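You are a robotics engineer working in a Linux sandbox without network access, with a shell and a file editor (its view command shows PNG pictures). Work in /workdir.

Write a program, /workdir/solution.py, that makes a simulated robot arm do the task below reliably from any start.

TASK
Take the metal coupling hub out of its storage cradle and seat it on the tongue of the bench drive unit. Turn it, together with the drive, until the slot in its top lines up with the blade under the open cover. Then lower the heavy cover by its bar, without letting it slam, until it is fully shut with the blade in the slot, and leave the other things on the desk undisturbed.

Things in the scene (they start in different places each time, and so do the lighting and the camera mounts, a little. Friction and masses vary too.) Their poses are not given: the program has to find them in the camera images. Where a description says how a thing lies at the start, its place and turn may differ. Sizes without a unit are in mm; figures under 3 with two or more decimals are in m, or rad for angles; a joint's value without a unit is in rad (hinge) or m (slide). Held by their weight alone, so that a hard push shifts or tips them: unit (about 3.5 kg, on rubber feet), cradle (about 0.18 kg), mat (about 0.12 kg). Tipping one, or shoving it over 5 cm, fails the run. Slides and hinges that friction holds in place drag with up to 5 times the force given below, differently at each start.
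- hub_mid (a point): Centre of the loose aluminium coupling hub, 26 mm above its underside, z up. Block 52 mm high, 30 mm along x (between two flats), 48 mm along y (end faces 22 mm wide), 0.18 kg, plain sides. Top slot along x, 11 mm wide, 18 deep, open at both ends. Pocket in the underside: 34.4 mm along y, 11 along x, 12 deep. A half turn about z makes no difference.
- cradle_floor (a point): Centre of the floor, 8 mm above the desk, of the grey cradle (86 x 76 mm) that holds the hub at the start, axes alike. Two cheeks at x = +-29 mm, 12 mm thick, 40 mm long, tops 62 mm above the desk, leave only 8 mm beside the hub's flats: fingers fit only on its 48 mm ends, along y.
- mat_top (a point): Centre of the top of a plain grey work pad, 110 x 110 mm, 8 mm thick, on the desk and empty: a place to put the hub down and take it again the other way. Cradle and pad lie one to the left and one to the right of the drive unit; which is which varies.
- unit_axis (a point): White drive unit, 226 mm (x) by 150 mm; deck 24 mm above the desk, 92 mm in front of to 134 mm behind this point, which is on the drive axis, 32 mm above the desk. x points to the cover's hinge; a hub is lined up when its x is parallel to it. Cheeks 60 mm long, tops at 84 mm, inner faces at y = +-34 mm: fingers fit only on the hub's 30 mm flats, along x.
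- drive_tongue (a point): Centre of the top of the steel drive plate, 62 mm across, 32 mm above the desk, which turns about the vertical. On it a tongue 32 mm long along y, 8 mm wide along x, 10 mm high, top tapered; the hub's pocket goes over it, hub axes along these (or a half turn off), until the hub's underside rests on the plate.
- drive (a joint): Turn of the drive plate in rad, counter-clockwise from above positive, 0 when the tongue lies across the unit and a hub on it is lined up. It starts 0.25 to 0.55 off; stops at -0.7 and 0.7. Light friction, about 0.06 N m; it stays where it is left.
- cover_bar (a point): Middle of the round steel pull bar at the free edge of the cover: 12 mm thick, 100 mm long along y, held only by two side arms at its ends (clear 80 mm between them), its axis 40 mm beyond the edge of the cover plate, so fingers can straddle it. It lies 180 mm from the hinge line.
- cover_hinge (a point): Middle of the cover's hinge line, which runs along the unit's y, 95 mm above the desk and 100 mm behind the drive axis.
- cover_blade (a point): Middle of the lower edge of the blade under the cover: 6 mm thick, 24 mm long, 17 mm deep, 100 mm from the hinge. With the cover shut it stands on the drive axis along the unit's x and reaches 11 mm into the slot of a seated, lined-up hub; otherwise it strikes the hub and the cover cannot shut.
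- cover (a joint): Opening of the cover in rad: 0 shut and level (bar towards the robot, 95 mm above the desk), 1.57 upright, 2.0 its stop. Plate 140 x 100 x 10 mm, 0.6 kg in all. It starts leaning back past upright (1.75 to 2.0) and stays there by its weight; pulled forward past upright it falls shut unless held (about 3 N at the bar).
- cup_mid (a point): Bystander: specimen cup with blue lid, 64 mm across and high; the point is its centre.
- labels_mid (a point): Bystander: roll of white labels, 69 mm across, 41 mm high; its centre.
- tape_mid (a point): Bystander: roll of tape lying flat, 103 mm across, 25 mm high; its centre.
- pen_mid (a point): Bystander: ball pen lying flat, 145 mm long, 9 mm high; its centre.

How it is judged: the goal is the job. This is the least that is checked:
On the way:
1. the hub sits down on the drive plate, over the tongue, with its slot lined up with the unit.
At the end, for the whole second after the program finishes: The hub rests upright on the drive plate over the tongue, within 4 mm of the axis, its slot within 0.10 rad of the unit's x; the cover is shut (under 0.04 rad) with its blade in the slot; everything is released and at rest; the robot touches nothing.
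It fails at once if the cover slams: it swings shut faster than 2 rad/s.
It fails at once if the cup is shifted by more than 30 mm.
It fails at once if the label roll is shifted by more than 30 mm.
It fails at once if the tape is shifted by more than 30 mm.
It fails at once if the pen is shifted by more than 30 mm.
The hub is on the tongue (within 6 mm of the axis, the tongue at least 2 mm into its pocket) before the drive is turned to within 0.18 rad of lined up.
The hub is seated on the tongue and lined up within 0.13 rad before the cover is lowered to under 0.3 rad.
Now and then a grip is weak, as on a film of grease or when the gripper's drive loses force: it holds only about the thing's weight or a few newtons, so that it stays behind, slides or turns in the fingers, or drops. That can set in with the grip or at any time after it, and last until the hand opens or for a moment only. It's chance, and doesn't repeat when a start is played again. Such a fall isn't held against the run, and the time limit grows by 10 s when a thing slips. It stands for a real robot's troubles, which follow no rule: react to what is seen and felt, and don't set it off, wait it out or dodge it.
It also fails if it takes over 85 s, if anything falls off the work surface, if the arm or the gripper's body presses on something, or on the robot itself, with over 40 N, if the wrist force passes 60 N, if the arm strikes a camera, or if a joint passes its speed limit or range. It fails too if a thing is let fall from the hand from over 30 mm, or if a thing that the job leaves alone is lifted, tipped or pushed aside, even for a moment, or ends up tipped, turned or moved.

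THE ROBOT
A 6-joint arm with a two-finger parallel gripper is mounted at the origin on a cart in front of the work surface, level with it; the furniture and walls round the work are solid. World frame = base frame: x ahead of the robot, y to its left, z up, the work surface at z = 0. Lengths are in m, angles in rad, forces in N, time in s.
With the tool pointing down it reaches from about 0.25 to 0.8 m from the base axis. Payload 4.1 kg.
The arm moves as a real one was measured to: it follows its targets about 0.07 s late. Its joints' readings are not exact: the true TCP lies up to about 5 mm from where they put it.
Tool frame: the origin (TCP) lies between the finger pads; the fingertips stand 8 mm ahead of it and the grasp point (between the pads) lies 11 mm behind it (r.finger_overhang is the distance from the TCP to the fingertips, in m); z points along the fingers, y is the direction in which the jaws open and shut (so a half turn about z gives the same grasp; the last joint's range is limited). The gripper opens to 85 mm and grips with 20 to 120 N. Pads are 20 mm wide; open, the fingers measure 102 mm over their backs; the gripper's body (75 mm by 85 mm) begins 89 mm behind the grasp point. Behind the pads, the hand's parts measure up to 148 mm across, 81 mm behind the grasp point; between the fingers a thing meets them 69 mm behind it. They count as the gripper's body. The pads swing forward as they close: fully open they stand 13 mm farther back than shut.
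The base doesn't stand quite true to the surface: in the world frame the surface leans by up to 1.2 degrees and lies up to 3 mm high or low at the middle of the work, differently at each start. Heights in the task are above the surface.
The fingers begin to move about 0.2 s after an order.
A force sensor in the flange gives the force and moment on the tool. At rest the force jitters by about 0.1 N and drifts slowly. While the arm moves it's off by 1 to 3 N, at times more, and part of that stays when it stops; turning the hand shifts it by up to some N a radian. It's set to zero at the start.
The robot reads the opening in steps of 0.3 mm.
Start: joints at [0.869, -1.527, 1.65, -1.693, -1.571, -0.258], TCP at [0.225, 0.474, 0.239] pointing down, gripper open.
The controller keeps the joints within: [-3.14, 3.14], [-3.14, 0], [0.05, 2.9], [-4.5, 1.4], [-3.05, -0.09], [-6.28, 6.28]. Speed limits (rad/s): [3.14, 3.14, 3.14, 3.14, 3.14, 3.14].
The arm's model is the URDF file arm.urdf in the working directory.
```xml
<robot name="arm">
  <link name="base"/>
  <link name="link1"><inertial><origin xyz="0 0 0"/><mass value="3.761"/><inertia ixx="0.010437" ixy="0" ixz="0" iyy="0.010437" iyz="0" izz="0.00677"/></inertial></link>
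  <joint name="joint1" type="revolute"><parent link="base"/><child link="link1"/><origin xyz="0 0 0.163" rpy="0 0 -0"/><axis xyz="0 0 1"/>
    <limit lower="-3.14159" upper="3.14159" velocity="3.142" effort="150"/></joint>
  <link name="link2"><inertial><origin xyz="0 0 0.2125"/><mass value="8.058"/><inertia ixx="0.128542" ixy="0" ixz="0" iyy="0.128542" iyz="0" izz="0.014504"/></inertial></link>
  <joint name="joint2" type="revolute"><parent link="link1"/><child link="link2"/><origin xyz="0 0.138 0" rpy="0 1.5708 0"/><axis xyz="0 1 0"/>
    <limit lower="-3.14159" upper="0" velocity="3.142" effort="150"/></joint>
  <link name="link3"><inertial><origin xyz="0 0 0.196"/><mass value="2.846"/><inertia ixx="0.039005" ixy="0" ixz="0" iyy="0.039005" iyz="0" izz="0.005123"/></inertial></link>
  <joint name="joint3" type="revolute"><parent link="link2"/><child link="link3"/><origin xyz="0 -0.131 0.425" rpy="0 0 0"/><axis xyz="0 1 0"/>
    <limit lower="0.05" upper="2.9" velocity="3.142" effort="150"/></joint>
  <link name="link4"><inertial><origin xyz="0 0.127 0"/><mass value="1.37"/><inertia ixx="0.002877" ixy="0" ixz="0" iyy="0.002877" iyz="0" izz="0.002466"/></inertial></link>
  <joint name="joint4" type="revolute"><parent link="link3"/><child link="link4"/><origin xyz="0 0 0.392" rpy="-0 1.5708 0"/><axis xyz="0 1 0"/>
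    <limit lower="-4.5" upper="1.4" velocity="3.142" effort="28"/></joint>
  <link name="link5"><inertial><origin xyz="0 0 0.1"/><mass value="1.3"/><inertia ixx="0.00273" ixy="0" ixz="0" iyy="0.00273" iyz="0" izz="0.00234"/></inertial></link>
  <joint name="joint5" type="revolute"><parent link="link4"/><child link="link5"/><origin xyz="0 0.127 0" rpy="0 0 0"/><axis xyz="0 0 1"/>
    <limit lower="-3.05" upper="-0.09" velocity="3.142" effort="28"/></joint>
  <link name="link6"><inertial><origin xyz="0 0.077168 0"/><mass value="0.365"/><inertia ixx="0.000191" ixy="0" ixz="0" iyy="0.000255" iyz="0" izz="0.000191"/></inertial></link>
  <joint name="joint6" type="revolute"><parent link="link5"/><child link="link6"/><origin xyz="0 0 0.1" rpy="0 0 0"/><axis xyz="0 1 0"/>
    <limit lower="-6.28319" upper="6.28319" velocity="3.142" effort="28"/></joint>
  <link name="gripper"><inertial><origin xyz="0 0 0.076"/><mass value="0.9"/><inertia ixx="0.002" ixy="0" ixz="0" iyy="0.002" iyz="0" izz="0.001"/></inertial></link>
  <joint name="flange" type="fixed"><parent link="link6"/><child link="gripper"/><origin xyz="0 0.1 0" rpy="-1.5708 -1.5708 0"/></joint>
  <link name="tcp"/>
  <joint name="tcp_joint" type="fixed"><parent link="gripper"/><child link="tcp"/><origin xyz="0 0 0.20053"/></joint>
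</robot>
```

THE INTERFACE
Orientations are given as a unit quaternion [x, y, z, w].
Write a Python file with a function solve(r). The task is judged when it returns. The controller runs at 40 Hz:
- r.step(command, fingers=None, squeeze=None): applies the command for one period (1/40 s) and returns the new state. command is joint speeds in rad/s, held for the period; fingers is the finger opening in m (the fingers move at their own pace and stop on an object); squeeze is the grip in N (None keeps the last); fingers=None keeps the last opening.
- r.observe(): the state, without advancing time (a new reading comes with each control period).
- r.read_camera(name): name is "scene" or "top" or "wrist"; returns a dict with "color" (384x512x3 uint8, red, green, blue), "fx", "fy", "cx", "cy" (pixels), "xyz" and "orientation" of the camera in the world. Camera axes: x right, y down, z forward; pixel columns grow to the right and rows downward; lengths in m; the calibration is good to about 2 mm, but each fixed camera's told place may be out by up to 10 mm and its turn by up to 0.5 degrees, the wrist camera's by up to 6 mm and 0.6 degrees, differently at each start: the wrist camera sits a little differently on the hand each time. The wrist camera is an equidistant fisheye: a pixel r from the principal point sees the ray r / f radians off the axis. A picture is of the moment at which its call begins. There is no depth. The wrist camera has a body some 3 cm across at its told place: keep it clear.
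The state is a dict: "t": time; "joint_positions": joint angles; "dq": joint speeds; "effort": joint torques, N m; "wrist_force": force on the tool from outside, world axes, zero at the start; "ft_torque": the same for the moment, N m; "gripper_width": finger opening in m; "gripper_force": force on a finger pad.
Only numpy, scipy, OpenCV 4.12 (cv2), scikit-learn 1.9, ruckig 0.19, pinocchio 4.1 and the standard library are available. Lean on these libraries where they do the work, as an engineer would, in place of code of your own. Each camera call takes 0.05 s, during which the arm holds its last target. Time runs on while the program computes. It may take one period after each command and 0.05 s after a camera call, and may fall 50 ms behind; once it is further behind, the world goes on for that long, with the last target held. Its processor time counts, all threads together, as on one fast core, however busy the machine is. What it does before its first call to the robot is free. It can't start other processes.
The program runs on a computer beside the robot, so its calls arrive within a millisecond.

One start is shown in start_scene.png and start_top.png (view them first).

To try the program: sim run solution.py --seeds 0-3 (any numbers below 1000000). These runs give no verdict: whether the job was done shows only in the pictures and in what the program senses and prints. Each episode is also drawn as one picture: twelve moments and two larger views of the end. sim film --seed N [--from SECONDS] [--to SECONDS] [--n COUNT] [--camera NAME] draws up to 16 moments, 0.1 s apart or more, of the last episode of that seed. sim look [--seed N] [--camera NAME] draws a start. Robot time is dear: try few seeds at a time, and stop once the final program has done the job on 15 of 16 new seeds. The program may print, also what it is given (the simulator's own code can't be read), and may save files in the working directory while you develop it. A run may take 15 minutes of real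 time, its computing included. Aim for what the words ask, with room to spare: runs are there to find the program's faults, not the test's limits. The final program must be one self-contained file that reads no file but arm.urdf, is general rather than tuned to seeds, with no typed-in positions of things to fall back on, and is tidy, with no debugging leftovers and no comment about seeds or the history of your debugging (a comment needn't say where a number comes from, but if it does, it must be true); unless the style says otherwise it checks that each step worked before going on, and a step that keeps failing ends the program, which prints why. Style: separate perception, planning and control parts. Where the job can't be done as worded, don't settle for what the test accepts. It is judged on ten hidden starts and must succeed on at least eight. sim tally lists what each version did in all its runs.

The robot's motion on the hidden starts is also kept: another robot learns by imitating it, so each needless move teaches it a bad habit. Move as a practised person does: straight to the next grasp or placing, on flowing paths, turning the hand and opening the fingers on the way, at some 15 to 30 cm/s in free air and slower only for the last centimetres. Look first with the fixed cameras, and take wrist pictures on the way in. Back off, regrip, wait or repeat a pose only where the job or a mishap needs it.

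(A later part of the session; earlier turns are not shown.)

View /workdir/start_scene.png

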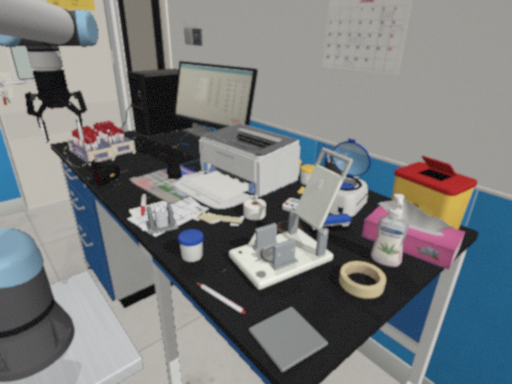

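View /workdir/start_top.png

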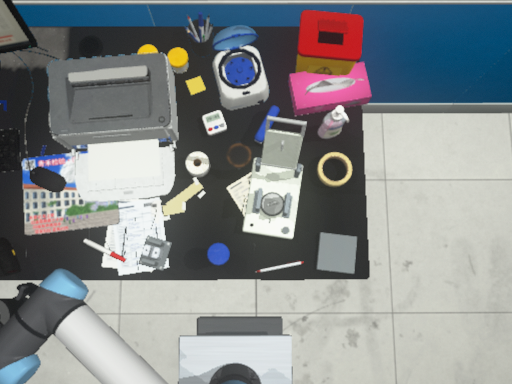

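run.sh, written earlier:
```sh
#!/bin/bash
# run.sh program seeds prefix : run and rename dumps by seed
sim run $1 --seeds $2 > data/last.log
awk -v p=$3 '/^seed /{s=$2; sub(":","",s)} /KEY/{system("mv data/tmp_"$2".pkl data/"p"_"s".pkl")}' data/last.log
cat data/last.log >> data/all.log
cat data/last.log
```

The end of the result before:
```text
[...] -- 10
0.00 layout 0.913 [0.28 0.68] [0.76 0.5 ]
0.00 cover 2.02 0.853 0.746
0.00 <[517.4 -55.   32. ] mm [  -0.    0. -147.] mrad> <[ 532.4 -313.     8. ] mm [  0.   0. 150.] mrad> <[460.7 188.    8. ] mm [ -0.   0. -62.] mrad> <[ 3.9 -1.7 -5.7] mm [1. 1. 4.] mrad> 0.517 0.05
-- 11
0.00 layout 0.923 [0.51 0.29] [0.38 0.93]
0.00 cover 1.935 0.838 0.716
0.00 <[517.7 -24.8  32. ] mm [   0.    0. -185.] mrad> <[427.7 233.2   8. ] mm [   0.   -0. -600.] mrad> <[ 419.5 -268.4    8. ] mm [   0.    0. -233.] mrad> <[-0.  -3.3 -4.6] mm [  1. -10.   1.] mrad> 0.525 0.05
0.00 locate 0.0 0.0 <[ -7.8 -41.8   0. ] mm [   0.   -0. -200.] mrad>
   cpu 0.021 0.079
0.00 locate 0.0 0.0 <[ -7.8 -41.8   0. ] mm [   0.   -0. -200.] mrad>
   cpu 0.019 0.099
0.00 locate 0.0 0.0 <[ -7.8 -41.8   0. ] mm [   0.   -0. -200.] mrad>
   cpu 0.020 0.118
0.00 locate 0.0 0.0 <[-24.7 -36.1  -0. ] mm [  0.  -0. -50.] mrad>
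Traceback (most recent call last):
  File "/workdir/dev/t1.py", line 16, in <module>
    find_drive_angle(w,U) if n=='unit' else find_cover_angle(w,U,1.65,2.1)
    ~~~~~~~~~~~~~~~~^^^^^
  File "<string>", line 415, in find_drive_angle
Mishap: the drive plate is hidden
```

```bash
cd /workdir; python3 - <<'E'
p='src/1_perception.py';s=open(p).read()
s=s.replace("[(-38, 38, -43, 43, -200, -100), (60, 92, -22, 10, -197, -184)]","[(-38, 38, -43, 43, -200, -100)]").replace("Pads, finger links, body and camera,","Pads, finger links and body,")
s=s.replace("4 * MM, 0.004, 0.004, 0.004]","4 * MM, 0.002, 0.002, 0.002]")
open(p,'w').write(s)
E
OMP_NUM_THREADS=1 OPENBLAS_NUM_THREADS=1 python3 dev/t1.py | sed -n '/^-- 11/,$p' | grep -v cpu
```

```text
-- 11
0.00 layout 0.923 [0.51 0.29] [0.38 0.93]
0.00 cover 1.935 0.838 0.716
0.00 <[517.7 -24.8  32. ] mm [   0.    0. -185.] mrad> <[427.7 233.2   8. ] mm [   0.   -0. -600.] mrad> <[ 419.5 -268.4    8. ] mm [   0.    0. -233.] mrad> <[-0.6 -3.5 -4.6] mm [ 0. -7. -1.] mrad> 0.545 0.053
0.00 locate 0.766 0.938 <[13.6 15.  -2.8] mm [ 32. -22. -74.] mrad>
0.00 locate 0.703 0.87 <[13.8 14.5 -2.4] mm [ 30. -25. -75.] mrad>
0.00 locate 0.654 0.827 <[13.7 14.8 -2.3] mm [ 38. -18. -75.] mrad>
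0.00 locate 0.819 0.94 <[17.3  4.5 -0.2] mm [ -5. -18.  10.] mrad>
0.00 drive 0.4 7.42 3.093 1.0
0.00 locate 0.856 0.932 <[17.2  5.   0.1] mm [ -2. -24.  10.] mrad>
0.00 drive 0.41 8.516 2.936 1.0
0.00 locate 0.841 0.94 <[17.5  5.5 -0.1] mm [ -3. -10.   9.] mrad>
0.00 drive 0.41 6.49 2.056 1.0
0.00 locate 0.838 0.934 <[17.9  5.9 -0.4] mm [  3. -15.   9.] mrad>
0.00 drive 0.41 7.539 3.184 1.0
0.00 locate 0.816 0.928 <[18.4  6.1 -0.1] mm [  3. -21.   8.] mrad>
0.00 cover 1.95 0.715 0.606
0.00 locate 0.755 0.924 <[18.2  4.7 -1. ] mm [  0. -13.   9.] mrad>
0.00 cover 1.94 0.719 0.568
-- 12
0.00 layout 0.966 [0.29 0.59] [0.62 0.56]
0.00 cover 1.975 0.81 0.725
0.00 <[459.1  84.5  32. ] mm [  -0.    0. -136.] mrad> <[ 585.1 -317.5    8. ] mm [   0.   -0. -600.] mrad> <[463.8 252.3   8. ] mm [  -0.    0. -281.] mrad> <[0.6 1.4 2.7] mm [0. 0. 0.] mrad> 0.598 0.067
-- 13
0.00 layout 0.956 [0.24 0.64] [0.79 0.39]
0.00 cover 2.015 0.853 0.737
0.00 <[535.4 -33.1  32. ] mm [  0.  -0. -99.] mrad> <[ 403.4 -273.1    8. ] mm [   0.   -0. -900.] mrad> <[429.  166.1   8. ] mm [ -0.   0. 292.] mrad> <[-1.8 -0.   0.9] mm [-0. -8. -1.] mrad> 0.674 0.066
-- 14
0.00 layout 0.915 [0.54 0.27] [0.45 0.89]
0.00 cover 1.995 0.839 0.779
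0.00 <[ 526.7 -128.5   32. ] mm [ -0.  -0. 145.] mrad> <[457.7 219.5   8. ] mm [ 0. -0. -0.] mrad> <[ 499.9 -309.5    8. ] mm [ 0. -0. 92.] mrad> <[-0.9 -1.9 -1.7] mm [ 0. -1.  3.] mrad> 0.67 0.069
0.00 locate 0.684 0.907 <[ 7.5 -5.4 -0.4] mm [  8. -10. -40.] mrad>
0.00 locate 0.695 0.902 <[ 7.4 -6.1 -0.6] mm [  8. -22. -45.] mrad>
0.00 locate 0.63 0.881 <[ 6.5 -5.8  1.2] mm [ 12.  -0. -47.] mrad>
0.00 locate 0.725 0.896 <[  3.5 -10.5   3. ] mm [-13.  -7.   9.] mrad>
0.00 drive 0.45 14.051 1.676 1.0
0.00 locate 0.764 0.878 <[  3.9 -10.2   3.3] mm [-21. -11.  10.] mrad>
0.00 drive 0.44 13.296 2.706 1.0
0.00 locate 0.736 0.891 <[  4.7 -10.    3.2] mm [-10.  -9.   9.] mrad>
0.00 drive 0.45 12.711 2.271 1.0
0.00 locate 0.734 0.863 <[  6.  -10.3   2.2] mm [-20.  -3.   7.] mrad>
0.00 drive 0.45 13.306 3.397 1.0
0.00 locate 0.705 0.88 <[  7.4 -11.1   2.1] mm [-17. -12.   9.] mrad>
0.00 cover 2.005 0.709 0.583
0.00 locate 0.688 0.875 <[  6.9 -11.4  -0.1] mm [-12.  -9.   8.] mrad>
0.00 cover 1.99 0.713 0.504
-- 15
0.00 layout 0.94 [0.52 0.29] [0.45 0.92]
0.00 cover 1.88 0.846 0.737
0.00 <[507.3 -79.5  32. ] mm [  -0.    0. -189.] mrad> <[423.3 247.5   8. ] mm [   0.   -0. -450.] mrad> <[ 401.8 -296.2    8. ] mm [  0.   0. 221.] mrad> <[5.6 0.5 2. ] mm [ 1. -0. -0.] mrad> 0.691 0.071
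-- 16
0.00 layout 0.978 [0.28 0.62] [0.68 0.44]
0.00 cover 2.01 0.844 0.752
0.00 <[462.7 -10.3  32. ] mm [ -0.  -0. -59.] mrad> <[ 558.7 -181.3    8. ] mm [   0.    0. 1050.] mrad> <[472.  158.8   8. ] mm [ -0.   0. 174.] mrad> <[ 1.6 -3.1  0.1] mm [ 0. -4. -1.] mrad> 0.676 0.065
-- 17
0.00 layout 0.918 [0.61 0.27] [0.44 0.88]
0.00 cover 1.755 0.786 0.739
0.00 <[473.3 -17.   32. ] mm [  0.   0. -56.] mrad> <[470.3 166.    8. ] mm [ 0. -0. -0.] mrad> <[ 545.7 -309.2    8. ] mm [ 0.  0. 21.] mrad> <[2.1 2.9 3.2] mm [-0. -7. -2.] mrad> 0.642 0.078
-- 18
0.00 layout 0.934 [0.55 0.31] [0.41 0.9 ]
0.00 cover 1.865 0.865 0.766
0.00 <[ 490.  -108.2   32. ] mm [   0.    0. -169.] mrad> <[457.  182.8   8. ] mm [ 0. -0. -0.] mrad> <[ 444.8 -289.8    8. ] mm [ 0.  0. 26.] mrad> <[-0.4 -3.7  1.4] mm [ 1. -2. -0.] mrad> 0.568 0.068
-- 19
0.00 layout 0.917 [0.56 0.28] [0.38 0.94]
0.00 cover 1.98 0.852 0.722
0.00 <[502.7  -5.7  32. ] mm [  -0.    0. -176.] mrad> <[454.7 228.3   8. ] mm [  0.   0. 300.] mrad> <[ 388.9 -219.2    8. ] mm [   0.    0. -153.] mrad> <[ 4.1 -0.5 -2.4] mm [ 0. -5. -2.] mrad> 0.621 0.067
```

```bash
cd /workdir; cat > src/2_planning.py <<'E'
# ======================================================================================
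# Planning
# ======================================================================================

GRIP_DEPTH = 33 * MM                # fingertips below the hub's top
CARRY_HEIGHT = 102 * MM             # hub's underside above the desk: clears the unit's cheeks
BAR_DEPTH = 14 * MM                 # bar's axis behind the TCP


class Kinematics:
    def __init__(self):
        self.model = pin.buildModelFromUrdf("arm.urdf")
        self.data = self.model.createData()
        self.tcp = self.model.getFrameId("tcp")

    def forward(self, joints):
        pin.framesForwardKinematics(self.model, self.data, joints)
        return self.data.oMf[self.tcp].copy()

    def inverse(self, pose, joints):
        """The joint angles for a pose that are next to the given ones; None if out of reach."""
        for _ in range(40):
            error = pin.log6(self.forward(joints).actInv(pose)).vector
            if np.linalg.norm(error) < 1e-6:
                margin = np.minimum(joints - self.model.lowerPositionLimit,
                                    self.model.upperPositionLimit - joints)
                return joints if margin.min() > 0.05 else None
            jacobian = pin.computeFrameJacobian(self.model, self.data, joints, self.tcp)
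            step = np.linalg.solve(jacobian, error)
            joints = joints + step / max(1, abs(step).max() / 0.3)
        return None


def pointing_down(frame, yaw):
    return frame * turn("z", yaw) * turn("x", np.pi)


def at_height(pose, height):
    return shift(z=height - pose.translation[2]) * pose


def hub_grasp(hub, across, preferred_yaw):
    """The hand's pose for gripping the upright hub across its flats or ends."""
    jaws = np.pi / 2 if across == FLATS else 0.0
    yaw = preferred_yaw + fold(yaw_of(hub) + jaws - preferred_yaw)
    height = HUB_SIZE[2] - GRIP_DEPTH + fingertip_reach(HUB_SIZE[across])
    return pointing_down(hub * shift(z=height), yaw - yaw_of(hub))


def route(unit, start, end):
    """Waypoints from start to end: straight, or bent to pass in front of the open cover."""
    front, half_width = 15 * MM, 130 * MM
    here, there = unit.actInv(start.translation), unit.actInv(end.translation)
    first_y, waypoints = here[1], []
    for y in np.sign(here[1] - there[1]) * np.array([half_width, -half_width]):
        if (here[1] - y) * (there[1] - y) < 0:
            crossing = here + (there - here) * (y - here[1]) / (there[1] - here[1])
            if crossing[0] > front:
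                here = np.array([front, y, crossing[2]])
                between = pin.SE3.Interpolate(start, end, (y - first_y) / (there[1] - first_y))
                waypoints.append(pin.SE3(between.rotation, unit.act(here)))
    return waypoints + [end]


class CoverArc:
    """Hand poses that hold the bar at each opening. The hand leans ever more as the cover
    comes down, so that one finger stays under the bar and carries it even without friction."""

    def __init__(self, unit, camera_side, kinematics, joints):
        self.unit, self.camera_side = unit, camera_side
        for self.last_lean in np.arange(0.65, 0.25, -0.05):
            folded = kinematics.inverse(self.grasp(0.0), joints)
            if folded is not None and folded[2] < 2.6:      # keeps the wrist off the shoulder
                break

    def bar(self, opening):
        return cover_pose(self.unit, opening) * shift(x=-BAR_REACH)

    def grasp(self, opening):
        lean = np.interp(opening, (0.0, 2.0), (self.last_lean, 0.25))
        frame = pin.SE3(self.unit.rotation, self.bar(opening).translation) * turn("y", -lean)
        return pointing_down(frame, self.camera_side * np.pi / 2) * shift(z=BAR_DEPTH)


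E
cat > src/3_control.py <<'E'
# ======================================================================================
# Control
# ======================================================================================

PERIOD = 1 / 40
TRAVEL_SPEED = 0.28
NEAR_SPEED = 0.15
TOUCH_SPEED = 0.02
TURN_SPEED = 1.8
JOINT_SPEED = 2.8
CRASH_FORCE = 30.0


class Slipped(Mishap):
    """What the fingers held is gone."""


class Progress:
    """A jerk-limited run from 0 to 1 over a length, at no more than the given speed."""

    def __init__(self, length, speed, acceleration):
        length = max(length, 1e-3 * speed)
        wish = ruckig.InputParameter(1)
        wish.current_position, wish.target_position = [0.0], [1.0]
        wish.max_velocity = [speed / length]
        wish.max_acceleration = [acceleration / length]
        wish.max_jerk = [7 * acceleration / length]
        self.trajectory = ruckig.Trajectory(1)
        ruckig.Ruckig(1).calculate(wish, self.trajectory)
        self.time, self.share = 0.0, 0.0

    def advance(self, time):
        self.time = min(self.time + time, self.trajectory.duration)
        self.share = self.trajectory.at_time(self.time)[0][0]

    @property
    def done(self):
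        return self.time >= self.trajectory.duration


class Stroke(Progress):
    """A straight move. Strokes that overlap in time add up to one flowing path."""

    def __init__(self, start, end, speed, turn_speed):
        self.offset = end.translation - start.translation
        self.rotation = pin.log3(end.rotation @ start.rotation.T)
        self.length = max(np.linalg.norm(self.offset),
                          np.linalg.norm(self.rotation) * speed / turn_speed)
        super().__init__(self.length, speed, min(1.0, 5 * speed))

    @property
    def remaining(self):
        return (1 - self.share) * self.length


class Arm:
    def __init__(self, robot, kinematics):
        self.robot, self.kinematics = robot, kinematics
        self.state = robot.observe()
        self.joints = np.array(self.state["joint_positions"])      # as commanded
        self.goal = kinematics.forward(self.joints)                 # where all strokes end
        self.strokes = []
        self.fingers = self.squeeze = self.held_width = None
        self.force = np.array(self.state["wrist_force"])

    @property
    def pose(self):
        return self.kinematics.forward(np.array(self.state["joint_positions"]))

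    @property
    def opening(self):
        return self.state["gripper_width"]

    def step(self, pace=1.0):
        """One control period along the current strokes."""
        rotation, position = self.goal.rotation, self.goal.translation
        for stroke in reversed(self.strokes):
            stroke.advance(pace * PERIOD)
            rotation = pin.exp3((stroke.share - 1) * stroke.rotation) @ rotation
            position = position + (stroke.share - 1) * stroke.offset
        self.strokes = [stroke for stroke in self.strokes if not stroke.done]
        target = self.kinematics.inverse(pin.SE3(rotation, position), self.joints)
        if target is None:
            raise GiveUp("the path leaves the arm's reach")
        speeds = (target - self.joints) / PERIOD
        speeds /= max(1, abs(speeds).max() / JOINT_SPEED)
        self.joints = self.joints + speeds * PERIOD
        self.state = self.robot.step(speeds, self.fingers, self.squeeze)
        self.force = (self.force + self.state["wrist_force"]) / 2

    def tick(self):
        """One step, watching for a lost grip and for a collision."""
        self.step()
        if self.held_width is not None and self.opening < self.held_width - 5 * MM:
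            self.held_width = None
            self.halt(8)
            raise Slipped("the grip was lost")
        heading = sum((stroke.offset for stroke in self.strokes), np.zeros(3))
        if np.linalg.norm(self.force) > CRASH_FORCE and self.force @ heading < 0:
            self.stop_here()
            raise Mishap("the hand ran into something")

    def halt(self, periods):
        for pace in np.linspace(1, 0, periods + 1)[1:]:
            self.step(pace)
        self.goal, self.strokes = self.kinematics.forward(self.joints), []

    def stop_here(self):
        """Take the target back to where the lagging arm is now."""
        self.goal, self.strokes = self.pose, []
        self.step()

    def start(self, goal, speed=TRAVEL_SPEED, turn_speed=TURN_SPEED):
        self.strokes.append(Stroke(self.goal, goal, speed, turn_speed))
        self.goal = goal

    def move(self, goal, speed=TRAVEL_SPEED, blend=0.0):
        """Head for the goal; return, still moving, once it is nearer than blend."""
        self.start(goal, speed)
        while self.strokes and max(stroke.remaining for stroke in self.strokes) >= blend:
            self.tick()

    def follow(self, waypoints, blend):
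        for waypoint in waypoints[:-1]:
            self.move(waypoint, blend=55 * MM)
        self.move(waypoints[-1], blend=blend)

    def give_way(self, force, gain):
        """Shift the goal along a force, by gain (m/s per N) beyond the sensor's error."""
        size = np.linalg.norm(force)
        if size > 2.0:
            speed = min(gain * (size - 2.0), TOUCH_SPEED)
            self.goal = shift(*force / size * speed * PERIOD) * self.goal

    def touch_down(self, depth, force):
        """Sink by up to depth, giving way sideways, until held up with this force."""
        unloaded = self.force
        self.start(shift(z=-depth) * self.goal, TOUCH_SPEED)
        while self.strokes:
            self.tick()
            felt = self.force - unloaded
            if felt[2] > force:
                self.stop_here()
                return True
            self.give_way(felt * (1, 1, 0), 0.5 * MM)
        return False

    def grip(self, width, squeeze):
        """Shut the fingers on something of the given width, giving way to its sideways push."""
        self.fingers, self.squeeze = 0.0, squeeze
        openings = []
        for _ in range(60):
            self.tick()
            jaws = self.goal.rotation[:, 1]
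            if self.state["gripper_force"] > 0:
                self.give_way(jaws * (jaws @ self.force), 0.5 * MM)
            openings.append(self.opening)
            if len(openings) > 12 and np.ptp(openings[-4:]) < 0.4 * MM:
                break
        if abs(self.opening - width) > 4 * MM:
            raise Mishap(f"the fingers stopped at {self.opening / MM:.0f} mm, not {width / MM:.0f}")
        self.held_width = self.opening

    def release(self, opening):
        """Open the fingers; return as soon as they are clear of what they held."""
        clear = min(opening - 1 * MM, self.opening + 8 * MM)
        self.fingers, self.held_width = opening, None
        for _ in range(40):
            if self.opening >= clear:
                break
            self.tick()


E
cat > src/4_job.py <<'E'
HUB_SQUEEZE = 60.0
BAR_SQUEEZE = 30.0
IN_HAND = np.array([3 * MM, 3 * MM, 3 * MM, 0.01, 0.005, 0.02])

class Job:
    def __init__(self, robot):
        self.robot, self.kinematics = robot, Kinematics()
        self.arm = Arm(robot, self.kinematics)

    def wrist_view(self):
        opening = self.arm.opening
        shot = self.robot.read_camera("wrist")
        self.hand = told_pose(shot) * self.told_mount.inverse()
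        return View(shot, self.hand * self.mount, True, [(hand_shape(opening), self.hand)])

    def run(self):
        arm = self.arm
        shot = self.robot.read_camera("top")
        top = View(shot, told_pose(shot))
        self.unit, self.cradle, self.mat = find_layout(top)
        self.opening, _ = find_cover_angle(top, self.unit, 1.7, 2.05)
        shot = self.robot.read_camera("wrist")
        self.told_mount = arm.pose.inverse() * told_pose(shot)
        self.mount = calibrate_mount(shot, self.told_mount)
        side = -np.sign(self.unit.actInv(self.mat.translation)[1])

        arm.fingers = 76 * MM
        grasp = hub_grasp(self.cradle, ENDS, yaw_of(self.unit))
        arm.follow(route(self.unit, arm.goal, shift(z=0.11) * grasp), 30 * MM)
        arm.move(shift(z=0.06) * grasp, NEAR_SPEED, 4 * MM)
        view = self.wrist_view()
        cradle = locate(view, FULL_CRADLE, self.cradle, 30 * MM, 0.2).pose
        bias = shift(*(cradle.translation - self.cradle.translation)[:2])
        self.cradle, self.unit, self.mat = cradle, bias * self.unit, bias * self.mat
        hub = refine(view, HUB, shift(*cradle.act(np.array([0, 0, .052]))) * shift(z=-.052) * turn("z", yaw_of(cradle)), ON_DESK, [(CRADLE, cradle)])
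        note("hub", hub.score, hub.pose, cradle.inverse() * hub.pose)
        grasp = hub_grasp(hub.pose, ENDS, yaw_of(grasp))
        arm.move(grasp, NEAR_SPEED, 10 * MM)
        arm.grip(HUB_SIZE[ENDS], HUB_SQUEEZE)
        held = grasp.inverse() * hub.pose
        place = shift(*self.mat.translation) * turn("z", yaw_of(self.unit))
        put = hub_grasp(place, ENDS, yaw_of(self.unit))
        lift = shift(z=CARRY_HEIGHT - REST_HEIGHT)
        arm.move(lift * grasp, blend=45 * MM)
        arm.follow(route(self.unit, arm.goal, lift * put), 45 * MM)
        arm.move(shift(z=18 * MM) * put, blend=3 * MM)
        view = self.wrist_view()
        hub = refine(view, HUB, self.hand * held, IN_HAND)
        note("held", hub.score, (self.hand * held).inverse() * hub.pose)
        held = self.hand.inverse() * hub.pose
        self.mat = locate(view, MAT, self.mat, 20 * MM, 0.05, [(HUB, hub.pose)]).pose
        gap = self.mat.actInv((arm.goal * held).translation)[2]
        arm.move(shift(z=4 * MM - gap) * arm.goal, NEAR_SPEED, 1 * MM)
        note("touch", arm.touch_down(15 * MM, 4.0), self.mat.inverse() * arm.pose * held)
        hub = arm.pose * held
        arm.release(70 * MM)
        grasp = hub_grasp(hub, FLATS, yaw_of(self.unit) + side * np.pi / 2)
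        arm.move(grasp, blend=5 * MM)
        view = self.wrist_view()
        hub = locate(view, HUB, hub, 8 * MM, 0.1).pose
        grasp = hub_grasp(hub, FLATS, yaw_of(grasp))
        arm.start(grasp, NEAR_SPEED)
        arm.grip(HUB_SIZE[FLATS], HUB_SQUEEZE)
        held = grasp.inverse() * hub
        arm.move(lift * grasp, blend=55 * MM)
        over = hub_grasp(self.unit * shift(0, -side * 45 * MM, CARRY_HEIGHT - PLATE_HEIGHT), FLATS, yaw_of(grasp))
        arm.follow(route(self.unit, arm.goal, over), 0.5 * MM)
        view = self.wrist_view()
        screens = [(HUB, self.hand * held)]
        self.unit = locate(view, UNIT, self.unit, 20 * MM, 0.05, screens).pose
        drive = find_drive_angle(view, self.unit, screens)
        seat = hub_grasp(self.unit * turn("z", drive), FLATS, yaw_of(grasp))
        arm.move(seat * shift(z=-62 * MM), NEAR_SPEED, 12 * MM)
        arm.move(seat * shift(z=-17 * MM), NEAR_SPEED, 1 * MM)
        view = self.wrist_view()
        hub = refine(view, HUB, self.hand * held, IN_HAND, [(UNIT, self.unit)])
        note("held", hub.score, (self.hand * held).inverse() * hub.pose)
        held = self.hand.inverse() * hub.pose
        unit = refine(view, UNIT, self.unit, ON_DESK, [(HUB, hub.pose)])
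        note("unit", unit.score, self.unit.inverse() * unit.pose)
        self.unit = unit.pose
        off = self.unit.actInv((arm.goal * held).translation)
        note("off", off * 1e3)
        arm.start(shift(*self.unit.rotation @ (-off * (1, 1, 0))) * arm.goal, NEAR_SPEED)
        note("touch", arm.touch_down(25 * MM, 7.0), self.unit.inverse() * arm.pose * held)
        angle = fold(yaw_of(self.unit.inverse() * arm.goal * held))
        arm.start(self.unit * turn("z", -angle) * self.unit.inverse() * arm.goal, NEAR_SPEED, 0.8)
        while arm.strokes:
            arm.tick()
            arm.give_way(arm.force, 0.2 * MM)
        arm.release(46 * MM)
        view = self.wrist_view()
        hub = refine(view, HUB, self.hand * held, IN_HAND, [(UNIT, self.unit)])
        unit = refine(view, UNIT, self.unit, ON_DESK, [(HUB, hub.pose)])
        note("seated", hub.score, unit.score, unit.pose.inverse() * hub.pose)
        self.unit = unit.pose

        arc = CoverArc(self.unit, side, self.kinematics, arm.joints)
        above = arc.grasp(self.opening) * shift(z=-45 * MM)
        arm.move(shift(z=50 * MM) * arm.goal, blend=25 * MM)
        via = pin.SE3(above.rotation, (shift(*self.unit.rotation @ np.array([-0.07, 0, 0.005])) * above).translation)
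        arm.follow([via, above], 1 * MM)
        view = self.wrist_view()
        unit = refine(view, UNIT, self.unit, ON_DESK, [(HUB, hub.pose), (COVER, cover_pose(self.unit, self.opening))])
        note("unit", unit.score, self.unit.inverse() * unit.pose, arc.last_lean)
        self.opening, _ = find_cover_angle(view, self.unit, 1.7, 2.05)
        arm.fingers = 30 * MM
        arm.move(arc.grasp(self.opening), NEAR_SPEED, 8 * MM)
        arm.grip(BAR_THICKNESS, BAR_SQUEEZE)
        start, end = self.opening, 0.04
        for start, end, speed in ((self.opening, 0.05, 0.15), (0.05, -0.04, 0.015)):
            run = Progress((start - end) * BAR_REACH, speed, 0.4)
            base = arm.force
            while not run.done:
                run.advance(PERIOD)
                opening = start + (end - start) * run.share
                was, now = arc.grasp(self.opening), arc.grasp(opening)
                arm.goal = pin.SE3(now.rotation, arm.goal.translation + now.translation - was.translation)
                self.opening = opening
                arm.tick()
                R = arc.bar(opening).rotation
                f = R.T @ arm.force
                arm.give_way(R @ (f * (1, 1, 0)), 0.3 * MM)
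                if round(run.time * 40) % 4 == 0: note("arc", opening, f, (arm.goal.translation - now.translation) * 1e3, arm.opening * 1e3, arm.state["gripper_force"])
                if f[2] > 8 and opening < 0.3:
                    arm.stop_here()
                    break
        view = self.wrist_view()
        find_cover_angle(view, self.unit, -0.1, 0.4)
        arm.release(30 * MM)
        arm.move(arm.goal * shift(z=-70 * MM))
        view = self.wrist_view()
        find_cover_angle(view, self.unit, -0.1, 0.4)


def solve(r):
    try:
        Job(r).run()
    except (GiveUp, Mishap) as reason:
        print(f"Stopped: {reason}")
E
cat > dev/wrap.py <<'E'

_solve=solve
def solve(r):
    import pickle,traceback
    log={'pics':[],'trace':[]}
    class R:
        finger_overhang=r.finger_overhang
        def observe(s): return r.observe()
        def step(s,c,f=None,q=None):
            if 'HOOK' in globals(): f,q=HOOK(log,f,q)
            st=r.step(c,f,q);_CLOCK[0]=st['t'];log['trace'].append((np.array(c),st,f));return st
        def read_camera(s,n):
            st=r.observe();c=r.read_camera(n);log['pics'].append((n,c,st));return c
    try: _solve(R())
    except Exception: print(traceback.format_exc())
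    finally:
        key='%d'%(log['pics'][0][1]['xyz'][0]*1e8);pickle.dump(log,open('data/tmp_%s.pkl'%key,'wb'));print('KEY',key)
E
cat > dev/build.sh <<'E'
#!/bin/bash
cat src/*.py | grep -v '# DEV' > solution.py
cat src/*.py dev/note.py dev/wrap.py > dev/logged.py
E
chmod +x dev/build.sh; dev/build.sh; dev/run.sh dev/logged.py 1,11 run
```

```text
seed 1: ran (23.65 s, 0.25 s of it while the program computed)
  peaks (forces smoothed over 0.04 s; joint_speed as a share of its limit): {'wrist_N': 25.34, 'joint_speed': 0.57}
  printed:
    0.00 layout 0.899 [0.275 0.659] [0.722 0.413]
    0.00 cover 1.815 0.84 0.752
    3.85 locate 0.587 0.866 <[16.7 -9.4  3. ] mm [ 4.  7. 77.] mrad>
    3.85 hub 0.95 <[ 427.2 -309.1   14. ] mm [ -23.   19. -240.] mrad> <[ 0.5 -1.5  3.1] mm [-30.  10. -16.] mrad>
    7.85 held 0.816 <[0.7 0.3 0.5] mm [ 7. -1.  6.] mrad>
    7.85 locate 0.863 0.981 <[-3.1  4.5  0.2] mm [-1.  2. 14.] mrad>
    8.30 touch 1.0 <[ 4.2 -4.   5.9] mm [  8.  -4. 231.] mrad>
    9.72 locate 0.749 0.914 <[-1.2 -0.5 -1.4] mm [ 4.  3. -7.] mrad>
    12.12 locate 0.881 0.959 <[0.5 2.5 2. ] mm [-3.  5. 24.] mrad>
    12.12 drive 0.37 19.512 4.019 1.0
    13.12 held 0.98 <[ 0.1 -0.3 -0.7] mm [-5.  0. -0.] mrad>
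    13.12 unit 1.0 <[-1.1 -0.3  0.4] mm [-5. -1. -2.] mrad>
    13.12 off [ 1.254  0.026 15.906]
    14.18 touch 1.0 <[ 0.3 -0.1  0.9] mm [ -0.  -2. 372.] mrad>
    15.28 seated 0.863 1.0 <[ 0.7 -1.3  3.3] mm [ 7.  4. 57.] mrad>
    17.00 unit 0.898 <[ 0.9 -2.4 -0.5] mm [7. 2. 1.] mrad> 0.65
    17.00 cover 1.815 0.544 0.453
    18.02 arc 1.812 [ 1.734  5.501 -3.429] [-0.156  0.084 -0.073] 9.541 31.917
    18.12 arc 1.795 [ 1.191  4.394 -2.595] [-0.179  0.171 -0.098] 9.541 31.927
    18.23 arc 1.755 [ 1.002  3.863 -2.273] [-0.195  0.233 -0.117] 9.541 31.915
    18.32 arc 1.693 [ 1.022  4.317 -1.015] [-0.21   0.299 -0.133] 9.541 31.87
    18.43 arc 1.614 [-0.004  4.142 -1.273] [-0.223  0.36  -0.139] 9.541 31.816
    18.52 arc 1.531 [-2.765  4.987 -2.455] [-0.24   0.444 -0.109] 9.541 31.761
    18.62 arc 1.447 [-5.739  5.22  -3.351] [-0.271  0.552 -0.015] 9.541 32.006
    18.73 arc 1.364 [-4.819  4.403 -2.571] [-0.316  0.658  0.118] 9.541 31.487
    18.82 arc 1.281 [-3.575  5.405 -1.943] [-0.365  0.769  0.217] 9.541 31.346
    18.93 arc 1.197 [-3.164  5.411 -2.538] [-0.42   0.884  0.305] 9.541 31.504
    19.02 arc 1.114 [-5.907  6.664 -3.761] [-0.489  1.014  0.397] 9.541 32.514
    19.12 arc 1.031 [-4.592  6.094 -3.804] [-0.566  1.144  0.483] 9.541 31.928
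    19.23 arc 0.947 [-3.785  5.984 -3.173] [-0.648  1.262  0.566] 9.541 31.884
    19.32 arc 0.864 [-6.061  6.293 -3.607] [-0.748  1.393  0.655] 9.541 32.613
    19.43 arc 0.781 [-5.095  6.884 -2.742] [-0.854  1.527  0.735] 9.541 32.221
    19.52 arc 0.697 [-4.247  7.075 -3.747] [-0.972  1.671  0.811] 9.541 32.162
    19.62 arc 0.614 [-6.225  7.878 -3.784] [-1.105  1.83   0.883] 9.541 32.549
    19.73 arc 0.531 [-6.114  7.771 -3.455] [-1.285  1.99   0.972] 9.541 32.357
    19.82 arc 0.447 [-5.403  7.249 -2.532] [-1.443  2.132  1.036] 9.541 32.436
    19.93 arc 0.364 [-7.283  8.656 -2.96 ] [-1.631  2.306  1.095] 9.541 32.73
    20.02 arc 0.281 [-7.022  8.829 -2.463] [-1.836  2.485  1.146] 9.541 32.637
    20.12 arc 0.199 [-7.377  9.36  -1.945] [-2.056  2.671  1.185] 9.541 32.579
    20.23 arc 0.13 [-6.042  8.711 -1.725] [-2.26   2.852  1.207] 9.541 32.416
    20.32 arc 0.082 [-6.79   7.112 -2.825] [-2.451  3.006  1.22 ] 9.541 32.321
    20.43 arc 0.057 [-6.51   6.46  -2.824] [-2.649  3.13   1.228] 9.541 32.144
    20.52 arc 0.05 [-5.63   5.331 -2.588] [-2.802  3.229  1.233] 9.541 32.003
    20.68 arc 0.048 [-3.799  3.629 -2.026] [-2.959  3.326  1.238] 9.541 31.926
    20.77 arc 0.039 [-3.892  3.567 -1.667] [-3.045  3.378  1.24 ] 9.541 31.919
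    20.88 arc 0.031 [-4.08   2.938 -2.677] [-3.125  3.42   1.241] 9.541 31.821
    20.98 arc 0.023 [-2.819  2.986 -2.175] [-3.187  3.455  1.242] 9.541 31.806
    21.07 arc 0.014 [-3.693  2.643 -2.198] [-3.239  3.491  1.242] 9.541 31.802
    21.18 arc 0.006 [-2.564  2.668 -2.632] [-3.29   3.522  1.242] 9.541 31.743
    21.27 cover -0.005 0.622 0.46
    22.30 cover 0.005 0.496 0.492
    KEY 31065933
seed 11: ran (22.32 s, 0.47 s of it while the program computed)
  peaks (forces smoothed over 0.04 s; joint_speed as a share of its limit): {'wrist_N': 22.78, 'joint_speed': 0.57}
  printed:
    0.00 layout 0.923 [0.515 0.333] [0.375 0.931]
    0.00 cover 1.935 0.838 0.717
    2.40 locate 0.729 0.88 <[13.7 14.4 -3.3] mm [ 31. -23. -74.] mrad>
    2.40 hub 1.0 <[445.8 236.6   6.1] mm [   2.   -8. -661.] mrad> <[-0.5 -1.4  1.4] mm [-27.  15.  13.] mrad>
    6.35 held 0.714 <[-0.6 -0.7 -1.9] mm [-12.  -0.   2.] mrad>
    6.35 locate 0.937 1.0 <[-1.  -6.3 -2.8] mm [ 1. -3. 10.] mrad>
    7.05 touch 1.0 <[0.7 5.4 2.9] mm [-14.   2.  42.] mrad>
    8.47 locate 0.788 0.983 <[0.1 1.2 2. ] mm [ 1. -9.  9.] mrad>
    10.62 locate 0.924 0.983 <[-0.9 -2.5 -0.3] mm [ -4. -20.   9.] mrad>
    10.62 drive 0.41 9.595 2.576 1.0
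    11.62 held 0.98 <[-0.  -0.3 -1.1] mm [-1. -0. -1.] mrad>
    11.62 unit 0.982 <[-0.3  0.3 -0.7] mm [-12.  -3.   3.] mrad>
    11.62 off [ 0.455 -0.809 16.595]
    12.68 touch 1.0 <[-0.   0.2  1.7] mm [ 10.  -1. 406.] mrad>
    13.80 seated 0.923 0.986 <[0.3 1.2 2.7] mm [ 8.  2. 32.] mrad>
    15.55 unit 0.927 <[ 2.2 -2.1 -1.4] mm [ 3. 10. -0.] mrad> 0.5
    15.55 cover 1.965 0.718 0.523
    16.60 arc 1.962 [1.075 0.113 0.69 ] [-0.008  0.001 -0.002] 9.541 31.886
    16.70 arc 1.945 [0.367 0.152 1.569] [-0.008  0.001 -0.002] 9.541 31.906
    16.80 arc 1.905 [1.055 0.044 2.62 ] [-0.008  0.001 -0.002] 9.541 31.851
    16.90 arc 1.843 [0.675 0.981 3.931] [-0.008  0.001 -0.002] 9.541 31.778
    17.00 arc 1.764 [0.403 1.167 4.023] [-0.008  0.001 -0.002] 9.541 31.686
    17.10 arc 1.681 [-1.075  0.899  3.313] [-0.008  0.001 -0.002] 9.541 31.567
    17.20 arc 1.597 [-2.955  1.395  3.479] [-0.006  0.009  0.014] 9.541 31.483
    17.30 arc 1.514 [-5.185  2.274  3.193] [-0.005  0.044  0.089] 9.541 31.463
    17.40 arc 1.431 [-8.551  3.036  2.955] [-0.016  0.109  0.249] 9.541 31.564
    17.50 arc 1.347 [-7.553  3.183  4.066] [-0.04   0.187  0.417] 9.541 31.555
    17.60 arc 1.264 [-6.595  4.313  3.804] [-0.069  0.285  0.561] 9.541 31.598
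    17.70 arc 1.181 [-5.437  3.276  3.274] [-0.1    0.37   0.673] 9.541 31.605
    17.80 arc 1.097 [-6.556  3.779  3.836] [-0.143  0.453  0.786] 9.541 31.73
    17.90 arc 1.014 [-5.486  3.7    2.889] [-0.188  0.539  0.88 ] 9.541 31.649
    18.00 arc 0.931 [-4.453  3.728  1.941] [-0.234  0.631  0.964] 9.541 31.772
    18.10 arc 0.847 [-4.511  3.872  1.191] [-0.27   0.712  1.02 ] 9.541 31.836
    18.20 arc 0.764 [-3.146  4.041  0.904] [-0.31   0.792  1.071] 9.541 31.728
    18.30 arc 0.681 [-3.377  4.213  0.781] [-0.338  0.886  1.106] 9.541 31.785
    18.40 arc 0.597 [-2.544  4.063  1.469] [-0.372  0.974  1.139] 9.541 31.815
    18.50 arc 0.514 [-2.865  4.424  0.687] [-0.406  1.06   1.166] 9.541 31.876
    18.60 arc 0.431 [-4.333  4.141  1.105] [-0.441  1.139  1.188] 9.541 32.048
    18.70 arc 0.347 [-2.024  4.112  1.005] [-0.492  1.227  1.212] 9.541 31.849
    18.80 arc 0.264 [-2.141  3.595  1.058] [-0.522  1.297  1.223] 9.541 31.894
    18.90 arc 0.184 [-2.361  3.078  1.839] [-0.558  1.363  1.231] 9.541 31.909
    19.00 arc 0.118 [-2.939  2.968  1.359] [-0.605  1.422  1.237] 9.541 31.864
    19.10 arc 0.075 [-2.368  3.08   0.064] [-0.637  1.477  1.24 ] 9.541 31.667
    19.20 arc 0.054 [-2.509  3.083  0.628] [-0.66   1.525  1.24 ] 9.541 31.659
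    19.30 arc 0.05 [-1.874  2.821  0.962] [-0.679  1.564  1.241] 9.541 31.617
    19.43 arc 0.048 [-2.717  2.569  1.134] [-0.71   1.612  1.241] 9.541 31.673
    19.52 arc 0.039 [-2.5    2.018  1.229] [-0.745  1.651  1.242] 9.541 31.659
    19.62 arc 0.031 [-1.626  1.606  0.928] [-0.757  1.666  1.242] 9.541 31.661
    19.73 arc 0.023 [-1.439  1.328  1.006] [-0.758  1.667  1.242] 9.541 31.684
    19.82 arc 0.014 [-1.71   1.225  0.492] [-0.758  1.667  1.242] 9.541 31.618
    19.93 arc 0.006 [-8.633  1.344  9.522] [-0.825  1.694  1.24 ] 9.541 33.337
    19.95 cover 0.015 0.626 0.499
    20.98 cover 0.02 0.517 0.457
    KEY 25249286
seed 1 drawn, picture: /workdir/pics/film_30_1.png
seed 11 drawn, picture: /workdir/pics/film_30_11.png
2 run
```

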